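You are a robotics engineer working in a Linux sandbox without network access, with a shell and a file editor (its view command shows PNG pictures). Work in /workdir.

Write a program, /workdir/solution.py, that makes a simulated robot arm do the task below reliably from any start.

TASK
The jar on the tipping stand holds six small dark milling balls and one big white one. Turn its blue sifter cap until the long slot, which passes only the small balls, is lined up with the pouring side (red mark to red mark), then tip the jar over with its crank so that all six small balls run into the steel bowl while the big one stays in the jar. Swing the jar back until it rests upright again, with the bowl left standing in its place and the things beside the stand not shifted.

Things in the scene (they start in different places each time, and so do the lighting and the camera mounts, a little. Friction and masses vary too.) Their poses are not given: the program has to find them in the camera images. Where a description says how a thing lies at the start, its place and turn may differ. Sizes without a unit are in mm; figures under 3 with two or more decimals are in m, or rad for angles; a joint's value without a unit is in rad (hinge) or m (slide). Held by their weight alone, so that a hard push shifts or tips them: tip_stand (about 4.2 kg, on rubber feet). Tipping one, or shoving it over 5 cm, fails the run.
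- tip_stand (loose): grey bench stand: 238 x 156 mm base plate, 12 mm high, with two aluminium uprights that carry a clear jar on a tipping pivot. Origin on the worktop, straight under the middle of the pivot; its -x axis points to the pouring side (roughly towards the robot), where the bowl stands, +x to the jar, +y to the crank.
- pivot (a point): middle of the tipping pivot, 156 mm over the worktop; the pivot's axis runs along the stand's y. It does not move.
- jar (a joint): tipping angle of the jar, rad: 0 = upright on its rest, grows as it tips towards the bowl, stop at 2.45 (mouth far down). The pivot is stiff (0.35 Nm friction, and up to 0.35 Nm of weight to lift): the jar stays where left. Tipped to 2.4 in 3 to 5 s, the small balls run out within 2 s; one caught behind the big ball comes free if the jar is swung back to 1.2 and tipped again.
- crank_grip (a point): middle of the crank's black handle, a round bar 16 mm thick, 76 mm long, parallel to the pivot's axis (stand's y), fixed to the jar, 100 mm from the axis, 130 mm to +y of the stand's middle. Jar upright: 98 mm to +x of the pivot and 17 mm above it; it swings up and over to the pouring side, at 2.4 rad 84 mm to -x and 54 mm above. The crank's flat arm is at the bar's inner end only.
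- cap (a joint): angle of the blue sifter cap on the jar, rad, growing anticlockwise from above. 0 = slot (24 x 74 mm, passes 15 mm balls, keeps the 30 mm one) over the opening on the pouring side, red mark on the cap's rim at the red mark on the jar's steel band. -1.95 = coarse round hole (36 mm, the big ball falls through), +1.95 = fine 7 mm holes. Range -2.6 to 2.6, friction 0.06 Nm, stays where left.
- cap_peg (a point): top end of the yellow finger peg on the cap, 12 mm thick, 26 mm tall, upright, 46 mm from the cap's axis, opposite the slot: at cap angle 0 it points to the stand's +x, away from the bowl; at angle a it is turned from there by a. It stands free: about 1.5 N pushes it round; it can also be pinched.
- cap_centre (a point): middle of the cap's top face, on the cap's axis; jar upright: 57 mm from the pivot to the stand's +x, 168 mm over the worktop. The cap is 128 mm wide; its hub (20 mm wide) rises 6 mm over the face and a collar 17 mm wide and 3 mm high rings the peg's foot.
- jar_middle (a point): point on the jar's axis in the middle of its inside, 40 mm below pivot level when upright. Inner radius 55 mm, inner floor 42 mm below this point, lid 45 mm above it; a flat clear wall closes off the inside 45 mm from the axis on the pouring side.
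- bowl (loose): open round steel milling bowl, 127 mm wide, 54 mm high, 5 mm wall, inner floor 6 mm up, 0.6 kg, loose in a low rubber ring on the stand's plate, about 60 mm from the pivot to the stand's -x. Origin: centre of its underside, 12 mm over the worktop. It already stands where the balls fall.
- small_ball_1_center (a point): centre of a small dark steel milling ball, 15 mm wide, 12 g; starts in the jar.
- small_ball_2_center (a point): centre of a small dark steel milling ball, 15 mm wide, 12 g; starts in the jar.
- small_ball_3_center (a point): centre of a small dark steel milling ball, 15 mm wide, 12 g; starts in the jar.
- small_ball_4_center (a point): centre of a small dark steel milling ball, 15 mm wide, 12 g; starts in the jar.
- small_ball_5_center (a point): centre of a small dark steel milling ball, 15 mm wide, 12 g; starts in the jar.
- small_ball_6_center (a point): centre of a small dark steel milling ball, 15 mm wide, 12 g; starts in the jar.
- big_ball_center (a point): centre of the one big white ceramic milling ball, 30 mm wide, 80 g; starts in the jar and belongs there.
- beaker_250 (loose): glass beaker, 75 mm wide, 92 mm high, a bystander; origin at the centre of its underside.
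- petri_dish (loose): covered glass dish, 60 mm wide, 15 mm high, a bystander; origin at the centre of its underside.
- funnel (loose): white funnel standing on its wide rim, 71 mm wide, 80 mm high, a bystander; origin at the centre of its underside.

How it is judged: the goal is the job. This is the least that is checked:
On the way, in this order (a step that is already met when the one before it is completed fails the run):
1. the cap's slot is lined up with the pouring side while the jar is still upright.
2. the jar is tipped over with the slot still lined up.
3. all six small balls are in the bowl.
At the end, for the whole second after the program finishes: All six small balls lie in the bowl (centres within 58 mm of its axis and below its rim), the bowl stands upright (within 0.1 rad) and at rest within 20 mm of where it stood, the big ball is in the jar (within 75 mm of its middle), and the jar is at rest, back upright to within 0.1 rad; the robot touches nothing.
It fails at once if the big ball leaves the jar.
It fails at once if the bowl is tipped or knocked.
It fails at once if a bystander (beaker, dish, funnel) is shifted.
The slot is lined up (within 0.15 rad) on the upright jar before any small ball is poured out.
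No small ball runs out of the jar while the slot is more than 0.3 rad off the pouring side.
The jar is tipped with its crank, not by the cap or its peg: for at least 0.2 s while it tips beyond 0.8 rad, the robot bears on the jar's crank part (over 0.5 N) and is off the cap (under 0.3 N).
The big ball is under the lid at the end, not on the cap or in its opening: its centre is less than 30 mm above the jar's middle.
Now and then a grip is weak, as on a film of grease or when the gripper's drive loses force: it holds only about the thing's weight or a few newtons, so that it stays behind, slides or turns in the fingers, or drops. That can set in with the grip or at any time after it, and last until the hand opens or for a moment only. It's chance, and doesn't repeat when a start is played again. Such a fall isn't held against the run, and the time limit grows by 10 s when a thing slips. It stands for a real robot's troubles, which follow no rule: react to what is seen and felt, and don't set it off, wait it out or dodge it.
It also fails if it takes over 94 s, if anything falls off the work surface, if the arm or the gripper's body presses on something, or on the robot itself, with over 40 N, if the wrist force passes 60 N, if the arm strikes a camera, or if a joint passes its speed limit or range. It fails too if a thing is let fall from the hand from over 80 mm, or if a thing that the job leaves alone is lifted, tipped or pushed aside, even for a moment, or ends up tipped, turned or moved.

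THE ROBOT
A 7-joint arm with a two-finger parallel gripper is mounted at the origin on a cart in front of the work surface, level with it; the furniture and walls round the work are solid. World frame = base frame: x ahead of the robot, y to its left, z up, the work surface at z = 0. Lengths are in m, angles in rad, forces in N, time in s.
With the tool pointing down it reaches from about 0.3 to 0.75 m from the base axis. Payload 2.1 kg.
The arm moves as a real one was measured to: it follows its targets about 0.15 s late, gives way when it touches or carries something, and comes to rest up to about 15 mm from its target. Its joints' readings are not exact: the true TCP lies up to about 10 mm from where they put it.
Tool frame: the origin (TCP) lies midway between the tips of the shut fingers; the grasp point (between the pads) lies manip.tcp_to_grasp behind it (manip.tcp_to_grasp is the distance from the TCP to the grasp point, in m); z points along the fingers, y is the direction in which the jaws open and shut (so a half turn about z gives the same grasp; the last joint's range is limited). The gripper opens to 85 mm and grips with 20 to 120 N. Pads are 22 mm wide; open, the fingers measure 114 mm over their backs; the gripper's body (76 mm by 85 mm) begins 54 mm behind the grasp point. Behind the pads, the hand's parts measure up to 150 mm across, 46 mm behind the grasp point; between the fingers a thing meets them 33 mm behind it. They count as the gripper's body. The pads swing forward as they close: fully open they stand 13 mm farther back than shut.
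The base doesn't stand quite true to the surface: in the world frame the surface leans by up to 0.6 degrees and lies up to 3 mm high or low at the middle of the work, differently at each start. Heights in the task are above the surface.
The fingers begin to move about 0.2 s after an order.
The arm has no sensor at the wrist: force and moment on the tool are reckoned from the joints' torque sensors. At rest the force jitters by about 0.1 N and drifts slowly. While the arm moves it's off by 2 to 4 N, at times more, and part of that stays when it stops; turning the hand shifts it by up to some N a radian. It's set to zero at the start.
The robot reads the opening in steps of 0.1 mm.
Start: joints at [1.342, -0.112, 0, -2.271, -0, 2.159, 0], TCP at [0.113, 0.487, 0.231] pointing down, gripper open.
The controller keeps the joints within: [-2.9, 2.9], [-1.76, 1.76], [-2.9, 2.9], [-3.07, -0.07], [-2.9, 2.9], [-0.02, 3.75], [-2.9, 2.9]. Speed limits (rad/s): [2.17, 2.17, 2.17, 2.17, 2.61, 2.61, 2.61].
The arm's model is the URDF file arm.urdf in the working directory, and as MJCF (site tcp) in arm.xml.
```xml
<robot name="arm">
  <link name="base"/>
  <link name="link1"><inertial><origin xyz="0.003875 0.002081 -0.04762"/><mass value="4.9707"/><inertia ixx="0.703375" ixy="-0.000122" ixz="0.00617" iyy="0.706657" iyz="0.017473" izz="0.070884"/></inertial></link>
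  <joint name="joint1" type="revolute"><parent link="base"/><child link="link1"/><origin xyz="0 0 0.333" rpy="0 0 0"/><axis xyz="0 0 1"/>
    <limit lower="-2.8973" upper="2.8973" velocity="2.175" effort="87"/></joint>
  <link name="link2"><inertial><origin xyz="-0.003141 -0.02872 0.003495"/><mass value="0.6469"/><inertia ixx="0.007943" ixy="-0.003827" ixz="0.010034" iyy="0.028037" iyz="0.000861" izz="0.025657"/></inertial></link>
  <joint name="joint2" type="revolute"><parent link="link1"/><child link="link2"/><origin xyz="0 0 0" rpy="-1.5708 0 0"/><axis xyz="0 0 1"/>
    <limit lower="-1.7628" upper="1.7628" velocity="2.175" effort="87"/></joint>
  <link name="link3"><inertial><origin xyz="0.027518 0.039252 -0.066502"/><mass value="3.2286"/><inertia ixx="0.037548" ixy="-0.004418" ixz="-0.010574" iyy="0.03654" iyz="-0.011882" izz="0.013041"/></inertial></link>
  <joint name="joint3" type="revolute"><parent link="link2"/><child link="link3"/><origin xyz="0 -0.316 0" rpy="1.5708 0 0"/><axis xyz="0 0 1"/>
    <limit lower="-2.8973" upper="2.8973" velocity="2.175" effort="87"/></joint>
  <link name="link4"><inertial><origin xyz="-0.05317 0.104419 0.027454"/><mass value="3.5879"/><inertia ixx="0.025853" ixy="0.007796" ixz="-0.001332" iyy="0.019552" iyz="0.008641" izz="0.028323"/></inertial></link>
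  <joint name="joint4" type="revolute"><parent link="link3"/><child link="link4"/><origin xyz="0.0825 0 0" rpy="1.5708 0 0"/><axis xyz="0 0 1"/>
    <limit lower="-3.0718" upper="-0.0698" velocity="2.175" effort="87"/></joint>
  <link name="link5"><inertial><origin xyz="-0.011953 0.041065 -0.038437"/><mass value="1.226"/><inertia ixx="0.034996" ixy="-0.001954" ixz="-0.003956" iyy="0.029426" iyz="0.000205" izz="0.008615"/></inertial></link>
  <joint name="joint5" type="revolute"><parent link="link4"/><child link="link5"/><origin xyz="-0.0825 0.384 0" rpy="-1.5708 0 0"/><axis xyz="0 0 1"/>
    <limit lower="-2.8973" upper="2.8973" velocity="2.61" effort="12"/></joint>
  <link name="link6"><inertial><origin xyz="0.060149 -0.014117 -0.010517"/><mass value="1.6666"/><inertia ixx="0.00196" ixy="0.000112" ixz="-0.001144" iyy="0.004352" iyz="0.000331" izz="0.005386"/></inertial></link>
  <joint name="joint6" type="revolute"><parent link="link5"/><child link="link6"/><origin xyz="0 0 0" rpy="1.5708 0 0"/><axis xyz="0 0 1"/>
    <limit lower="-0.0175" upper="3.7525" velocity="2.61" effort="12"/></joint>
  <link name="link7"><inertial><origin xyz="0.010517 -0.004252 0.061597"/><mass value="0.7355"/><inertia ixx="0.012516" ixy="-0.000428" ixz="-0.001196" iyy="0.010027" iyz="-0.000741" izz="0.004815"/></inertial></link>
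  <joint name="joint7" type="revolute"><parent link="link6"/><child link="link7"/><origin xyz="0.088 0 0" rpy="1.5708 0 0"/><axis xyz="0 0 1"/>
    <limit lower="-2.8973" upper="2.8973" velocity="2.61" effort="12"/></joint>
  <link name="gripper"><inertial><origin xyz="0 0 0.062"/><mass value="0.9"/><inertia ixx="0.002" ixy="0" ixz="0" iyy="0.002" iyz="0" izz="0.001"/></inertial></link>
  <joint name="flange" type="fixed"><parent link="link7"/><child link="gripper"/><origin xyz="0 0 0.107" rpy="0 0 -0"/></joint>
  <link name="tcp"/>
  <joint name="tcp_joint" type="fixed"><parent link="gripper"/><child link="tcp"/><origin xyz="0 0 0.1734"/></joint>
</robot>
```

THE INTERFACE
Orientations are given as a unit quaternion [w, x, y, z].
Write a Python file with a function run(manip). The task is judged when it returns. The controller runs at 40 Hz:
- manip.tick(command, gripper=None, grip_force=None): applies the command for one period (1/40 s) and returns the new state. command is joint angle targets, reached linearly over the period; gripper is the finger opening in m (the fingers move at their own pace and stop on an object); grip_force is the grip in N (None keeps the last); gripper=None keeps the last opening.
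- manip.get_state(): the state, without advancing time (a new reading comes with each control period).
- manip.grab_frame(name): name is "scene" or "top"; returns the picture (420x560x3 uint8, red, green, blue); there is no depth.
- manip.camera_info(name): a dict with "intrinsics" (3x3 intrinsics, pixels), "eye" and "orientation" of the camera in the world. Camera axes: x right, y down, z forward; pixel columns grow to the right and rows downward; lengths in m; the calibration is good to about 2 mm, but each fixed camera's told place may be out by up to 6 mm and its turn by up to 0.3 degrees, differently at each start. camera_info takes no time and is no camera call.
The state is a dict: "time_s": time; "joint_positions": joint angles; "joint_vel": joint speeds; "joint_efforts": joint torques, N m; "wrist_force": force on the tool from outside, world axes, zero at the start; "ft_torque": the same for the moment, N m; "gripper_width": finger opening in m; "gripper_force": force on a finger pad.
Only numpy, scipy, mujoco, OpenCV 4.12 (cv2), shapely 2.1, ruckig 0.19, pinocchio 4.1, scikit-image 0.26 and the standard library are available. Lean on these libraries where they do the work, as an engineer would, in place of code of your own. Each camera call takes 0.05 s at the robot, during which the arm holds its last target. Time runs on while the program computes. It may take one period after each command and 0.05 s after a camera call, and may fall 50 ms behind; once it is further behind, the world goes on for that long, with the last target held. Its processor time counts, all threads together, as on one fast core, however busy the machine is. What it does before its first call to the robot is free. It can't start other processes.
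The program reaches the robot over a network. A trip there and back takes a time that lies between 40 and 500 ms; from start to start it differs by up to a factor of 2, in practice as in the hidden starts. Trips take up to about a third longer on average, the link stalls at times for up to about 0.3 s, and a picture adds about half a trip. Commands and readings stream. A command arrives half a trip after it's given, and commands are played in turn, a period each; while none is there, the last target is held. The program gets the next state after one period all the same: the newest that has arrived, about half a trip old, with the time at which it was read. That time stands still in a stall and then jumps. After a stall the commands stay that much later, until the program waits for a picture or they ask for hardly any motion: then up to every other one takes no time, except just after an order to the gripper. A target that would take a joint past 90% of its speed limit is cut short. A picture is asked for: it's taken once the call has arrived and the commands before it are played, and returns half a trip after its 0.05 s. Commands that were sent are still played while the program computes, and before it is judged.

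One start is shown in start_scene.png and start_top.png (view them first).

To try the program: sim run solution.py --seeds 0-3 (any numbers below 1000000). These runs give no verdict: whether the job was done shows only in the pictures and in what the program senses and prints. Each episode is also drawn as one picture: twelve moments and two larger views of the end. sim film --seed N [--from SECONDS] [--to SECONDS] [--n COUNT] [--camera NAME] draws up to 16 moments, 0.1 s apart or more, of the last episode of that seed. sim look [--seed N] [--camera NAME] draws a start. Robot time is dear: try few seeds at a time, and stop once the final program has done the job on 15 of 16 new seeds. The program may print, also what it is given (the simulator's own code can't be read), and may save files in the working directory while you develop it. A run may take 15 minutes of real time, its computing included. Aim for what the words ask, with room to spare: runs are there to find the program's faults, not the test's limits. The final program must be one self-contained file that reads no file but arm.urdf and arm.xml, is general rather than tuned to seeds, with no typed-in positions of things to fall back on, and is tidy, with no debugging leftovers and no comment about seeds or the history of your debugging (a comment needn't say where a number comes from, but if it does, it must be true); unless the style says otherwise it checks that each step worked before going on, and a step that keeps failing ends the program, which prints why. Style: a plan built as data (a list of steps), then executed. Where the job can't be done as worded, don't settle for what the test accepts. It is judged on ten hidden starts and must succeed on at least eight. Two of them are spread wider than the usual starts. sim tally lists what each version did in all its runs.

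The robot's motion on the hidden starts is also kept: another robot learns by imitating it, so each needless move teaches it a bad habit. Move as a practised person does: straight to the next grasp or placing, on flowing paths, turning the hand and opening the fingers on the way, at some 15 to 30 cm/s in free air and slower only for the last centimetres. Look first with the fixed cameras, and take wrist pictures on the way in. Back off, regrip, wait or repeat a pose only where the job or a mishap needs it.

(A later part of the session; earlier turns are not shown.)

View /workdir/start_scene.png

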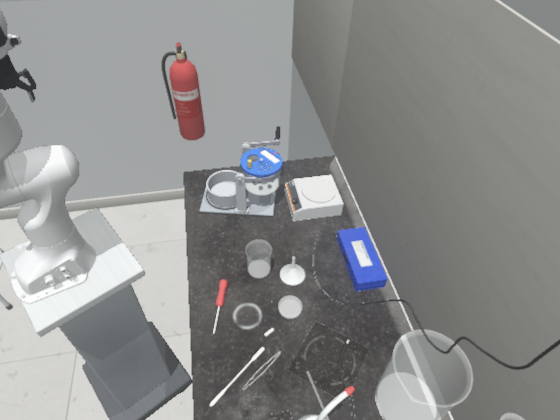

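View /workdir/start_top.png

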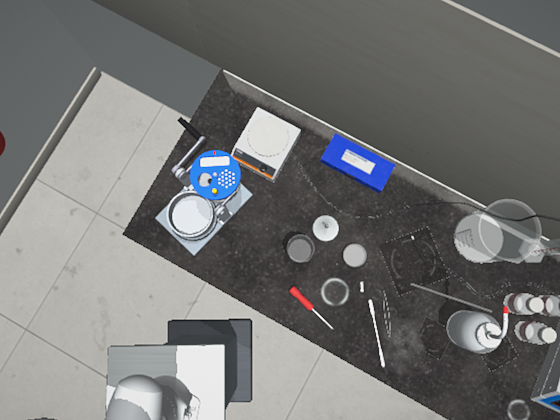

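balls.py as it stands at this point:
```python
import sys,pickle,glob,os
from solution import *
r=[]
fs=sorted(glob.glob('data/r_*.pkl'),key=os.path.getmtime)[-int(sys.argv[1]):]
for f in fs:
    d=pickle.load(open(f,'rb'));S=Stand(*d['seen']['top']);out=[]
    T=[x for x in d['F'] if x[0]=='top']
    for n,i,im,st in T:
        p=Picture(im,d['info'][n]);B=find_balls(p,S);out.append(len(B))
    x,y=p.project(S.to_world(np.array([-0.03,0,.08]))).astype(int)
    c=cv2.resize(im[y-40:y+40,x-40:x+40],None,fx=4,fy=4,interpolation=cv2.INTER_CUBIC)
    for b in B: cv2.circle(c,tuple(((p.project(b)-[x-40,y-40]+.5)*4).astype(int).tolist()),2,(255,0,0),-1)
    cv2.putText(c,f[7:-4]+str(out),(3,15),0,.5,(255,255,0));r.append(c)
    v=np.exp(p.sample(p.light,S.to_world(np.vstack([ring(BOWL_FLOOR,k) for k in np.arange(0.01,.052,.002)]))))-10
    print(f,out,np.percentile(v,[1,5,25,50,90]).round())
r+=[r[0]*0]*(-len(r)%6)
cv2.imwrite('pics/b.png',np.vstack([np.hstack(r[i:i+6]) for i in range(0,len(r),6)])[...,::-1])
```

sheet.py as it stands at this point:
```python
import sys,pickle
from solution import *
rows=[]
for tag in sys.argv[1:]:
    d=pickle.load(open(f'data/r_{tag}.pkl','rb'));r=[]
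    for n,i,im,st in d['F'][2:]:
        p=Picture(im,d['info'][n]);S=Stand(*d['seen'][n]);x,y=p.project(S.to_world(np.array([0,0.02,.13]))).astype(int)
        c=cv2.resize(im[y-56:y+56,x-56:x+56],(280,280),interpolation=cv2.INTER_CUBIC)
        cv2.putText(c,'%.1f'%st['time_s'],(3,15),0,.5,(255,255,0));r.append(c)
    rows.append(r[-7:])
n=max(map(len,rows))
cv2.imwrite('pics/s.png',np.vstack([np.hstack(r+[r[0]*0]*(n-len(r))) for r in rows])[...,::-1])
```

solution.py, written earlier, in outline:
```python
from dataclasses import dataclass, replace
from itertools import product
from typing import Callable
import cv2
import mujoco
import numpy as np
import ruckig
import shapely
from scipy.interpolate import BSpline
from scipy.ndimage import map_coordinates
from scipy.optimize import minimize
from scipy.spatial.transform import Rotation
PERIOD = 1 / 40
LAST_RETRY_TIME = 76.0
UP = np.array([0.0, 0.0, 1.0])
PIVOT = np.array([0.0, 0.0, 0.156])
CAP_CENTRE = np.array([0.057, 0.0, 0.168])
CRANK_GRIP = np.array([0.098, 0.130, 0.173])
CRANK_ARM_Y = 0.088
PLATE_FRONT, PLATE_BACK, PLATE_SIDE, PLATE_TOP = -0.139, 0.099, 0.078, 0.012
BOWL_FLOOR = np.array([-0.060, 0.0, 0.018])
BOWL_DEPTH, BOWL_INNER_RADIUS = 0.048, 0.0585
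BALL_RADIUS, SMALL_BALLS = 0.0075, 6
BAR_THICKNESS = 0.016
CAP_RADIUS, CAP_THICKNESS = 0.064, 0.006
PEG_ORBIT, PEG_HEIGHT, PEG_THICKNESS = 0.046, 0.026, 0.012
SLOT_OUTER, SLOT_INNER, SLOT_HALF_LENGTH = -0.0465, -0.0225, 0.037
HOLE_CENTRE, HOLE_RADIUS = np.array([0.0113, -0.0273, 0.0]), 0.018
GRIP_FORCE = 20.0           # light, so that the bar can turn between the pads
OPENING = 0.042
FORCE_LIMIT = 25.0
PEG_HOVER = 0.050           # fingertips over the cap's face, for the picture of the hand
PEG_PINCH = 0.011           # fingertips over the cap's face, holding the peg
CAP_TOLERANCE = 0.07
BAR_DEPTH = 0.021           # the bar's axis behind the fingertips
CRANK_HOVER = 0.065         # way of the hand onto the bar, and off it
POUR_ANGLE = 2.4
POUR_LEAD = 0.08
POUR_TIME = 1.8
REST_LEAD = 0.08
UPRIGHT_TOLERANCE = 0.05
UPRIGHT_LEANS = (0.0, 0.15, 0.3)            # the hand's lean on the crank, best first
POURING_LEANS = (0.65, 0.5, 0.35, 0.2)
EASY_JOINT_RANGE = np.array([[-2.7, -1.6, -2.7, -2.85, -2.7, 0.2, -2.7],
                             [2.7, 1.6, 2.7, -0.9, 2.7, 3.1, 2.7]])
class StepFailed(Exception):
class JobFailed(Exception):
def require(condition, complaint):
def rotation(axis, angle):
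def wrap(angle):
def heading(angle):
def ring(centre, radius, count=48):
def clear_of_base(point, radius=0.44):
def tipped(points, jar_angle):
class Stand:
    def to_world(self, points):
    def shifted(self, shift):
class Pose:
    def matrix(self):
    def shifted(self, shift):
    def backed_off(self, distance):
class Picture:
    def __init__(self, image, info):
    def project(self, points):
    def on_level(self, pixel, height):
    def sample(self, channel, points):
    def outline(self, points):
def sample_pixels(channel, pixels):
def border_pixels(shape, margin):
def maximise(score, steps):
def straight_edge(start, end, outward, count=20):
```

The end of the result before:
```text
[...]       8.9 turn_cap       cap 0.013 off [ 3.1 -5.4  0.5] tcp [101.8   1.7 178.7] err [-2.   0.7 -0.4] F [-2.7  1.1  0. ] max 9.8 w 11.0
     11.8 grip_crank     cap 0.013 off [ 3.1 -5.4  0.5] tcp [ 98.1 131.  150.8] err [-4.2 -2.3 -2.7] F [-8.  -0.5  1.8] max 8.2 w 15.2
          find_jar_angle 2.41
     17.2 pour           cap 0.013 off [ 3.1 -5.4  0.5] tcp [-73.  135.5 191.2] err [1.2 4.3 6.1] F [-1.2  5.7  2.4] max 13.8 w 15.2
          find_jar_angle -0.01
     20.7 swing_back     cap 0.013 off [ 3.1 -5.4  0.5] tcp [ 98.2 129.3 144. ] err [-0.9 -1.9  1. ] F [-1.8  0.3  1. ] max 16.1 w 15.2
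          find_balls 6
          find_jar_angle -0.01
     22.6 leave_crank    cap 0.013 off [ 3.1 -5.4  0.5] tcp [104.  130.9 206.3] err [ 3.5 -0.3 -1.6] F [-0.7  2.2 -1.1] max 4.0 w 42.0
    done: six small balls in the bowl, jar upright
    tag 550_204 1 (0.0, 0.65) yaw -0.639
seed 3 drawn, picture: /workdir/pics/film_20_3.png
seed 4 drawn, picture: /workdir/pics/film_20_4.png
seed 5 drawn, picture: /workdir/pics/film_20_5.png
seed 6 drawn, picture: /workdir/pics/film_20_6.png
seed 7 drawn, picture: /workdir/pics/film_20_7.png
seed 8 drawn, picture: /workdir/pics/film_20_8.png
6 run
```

```bash
cd /workdir; python3 balls.py 6; python3 sheet.py 591_90 523_206
```

View /workdir/pics/b.png

View /workdir/pics/s.png

```text
data/r_476_273.pkl [0, 6, 6] [ 39.  77. 237. 237. 239.]
data/r_564_212.pkl [0, 6, 6] [ 38.  61. 223. 234. 237.]
data/r_512_188.pkl [0, 6, 6] [ 34.  55. 225. 227. 236.]
data/r_591_90.pkl [0, 4, 4, 4, 4, 4] [ 62.  82. 170. 212. 231.]
data/r_550_204.pkl [0, 6, 6] [ 33.  49. 150. 150. 229.]
data/r_523_206.pkl [0, 3, 3, 3, 3, 3] [ 30.  97. 135. 174. 212.]
```

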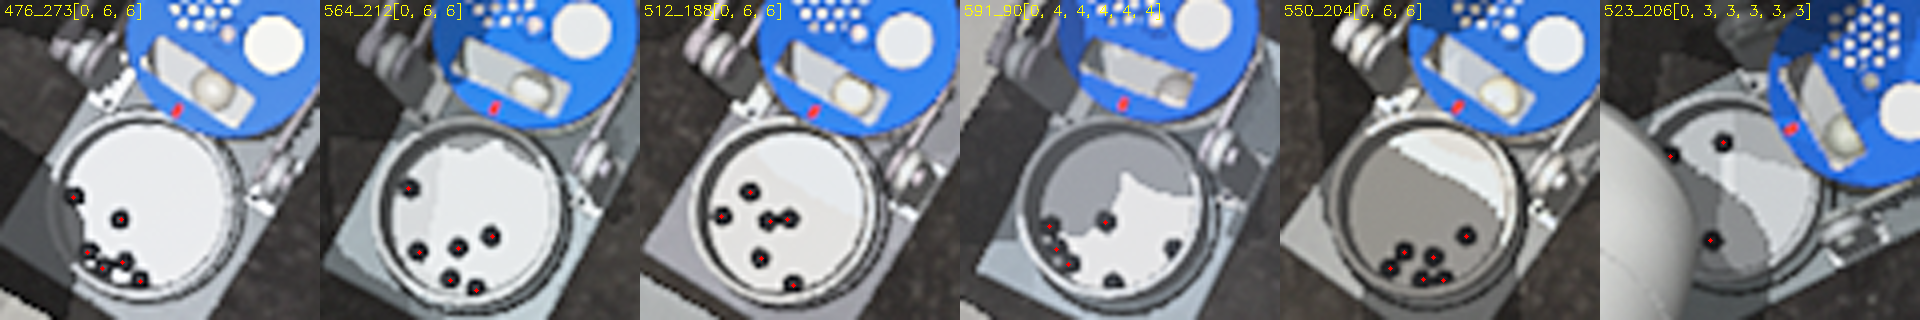

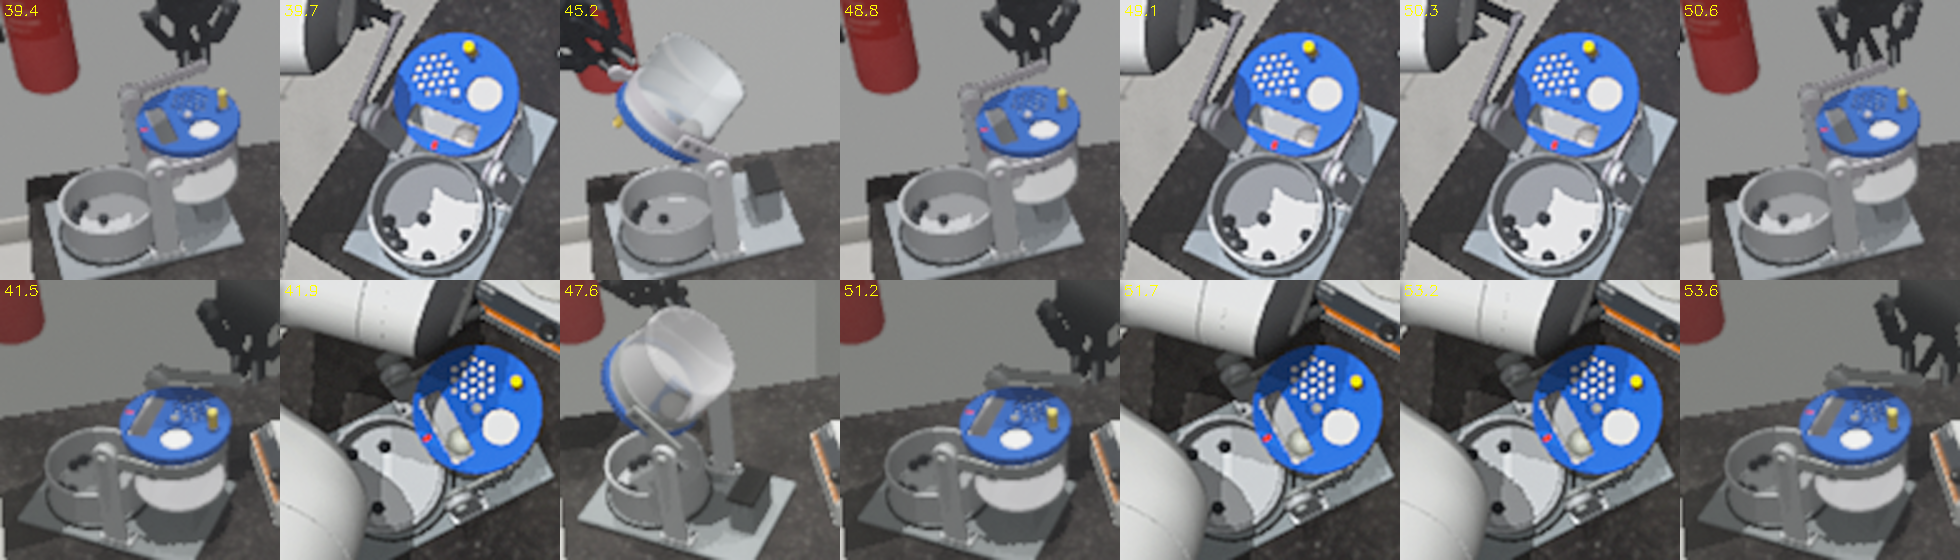

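```bash
cd /workdir; cat > ev.py <<'E'
import sys,pickle,glob,os
from solution import *
np.set_printoptions(precision=3,suppress=True,linewidth=200)
r=[]
for f in sorted(glob.glob('data/r_*.pkl')):
    d=pickle.load(open(f,'rb'));S=Stand(*d['seen']['top']);T=[x for x in d['F'] if x[0]=='top']
    class M:
        def get_state(s):return T[-1][3]
    A=Arm(M());p=Picture(T[-1][2],d['info']['top']);b=S.to_world(BOWL_FLOOR);u=(p.eye-b)/np.linalg.norm(p.eye-b)
    X=A.data.xpos[[3,4,5]];X=np.vstack([X,(X[1]+X[2])/2]);cl=np.linalg.norm(np.cross(X-b,u),axis=1)
    level=S.to_world(BOWL_FLOOR+BALL_RADIUS*UP);grid=np.dstack([*np.mgrid[-70:71,-70:71]*.001,np.zeros((141,141))])
    radius=np.linalg.norm(grid,axis=2);te=p.eye-level-grid;ar=np.linalg.norm((grid+te*(BOWL_DEPTH-BALL_RADIUS)/te[...,2:])[...,:2],axis=2)
    v=np.exp(p.sample(p.light,level+grid))-10;p0=Picture(T[0][2],d['info']['top']);v0=np.exp(p0.sample(p0.light,level+grid))-10
    m=np.maximum(radius,ar)
    print(f,cl,'empty wall',np.percentile(v0[ar<.0585],[1,5]).round(),'empty vis',np.percentile(v0[m<.0595],[0,1]).round(),'balls',np.percentile(v[m<.0585],[.5,3]).round())
    c=np.dstack([v]*3).astype('u1');c=cv2.resize(c,None,fx=2.7,fy=2.7)
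    cv2.drawContours(c,cv2.findContours((cv2.resize(m,None,fx=2.7,fy=2.7)<.0585).astype('u1'),0,1)[0],-1,(0,0,255));r.append(c)
r+=[r[0]*0]*(-len(r)%5)
cv2.imwrite('pics/b.png',np.vstack([np.hstack(r[i:i+5]) for i in range(0,len(r),5)]))
E
python3 ev.py
```

View /workdir/pics/b.png

```text
data/r_459_313.pkl [0.343 0.27  0.156 0.119] empty wall [70. 90.] empty vis [68. 86.] balls [33. 43.]
data/r_476_273.pkl [0.359 0.287 0.172 0.15 ] empty wall [ 77. 106.] empty vis [66. 83.] balls [34. 50.]
data/r_512_188.pkl [0.332 0.263 0.194 0.141] empty wall [65. 85.] empty vis [50. 77.] balls [31. 49.]
data/r_523_206.pkl [0.292 0.224 0.15  0.061] empty wall [65. 74.] empty vis [ 58. 125.] balls [26. 53.]
data/r_550_204.pkl [0.312 0.246 0.194 0.121] empty wall [72. 85.] empty vis [61. 74.] balls [30. 38.]
data/r_564_212.pkl [0.327 0.263 0.199 0.138] empty wall [71. 89.] empty vis [47. 76.] balls [37. 53.]
data/r_576_158.pkl [0.334 0.27  0.204 0.152] empty wall [ 95. 100.] empty vis [ 90. 103.] balls [34. 43.]
data/r_591_90.pkl [0.304 0.246 0.206 0.145] empty wall [75. 85.] empty vis [64. 88.] balls [55. 68.]
data/r_613_75.pkl [0.289 0.232 0.218 0.122] empty wall [91. 97.] empty vis [82. 94.] balls [40. 52.]
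```

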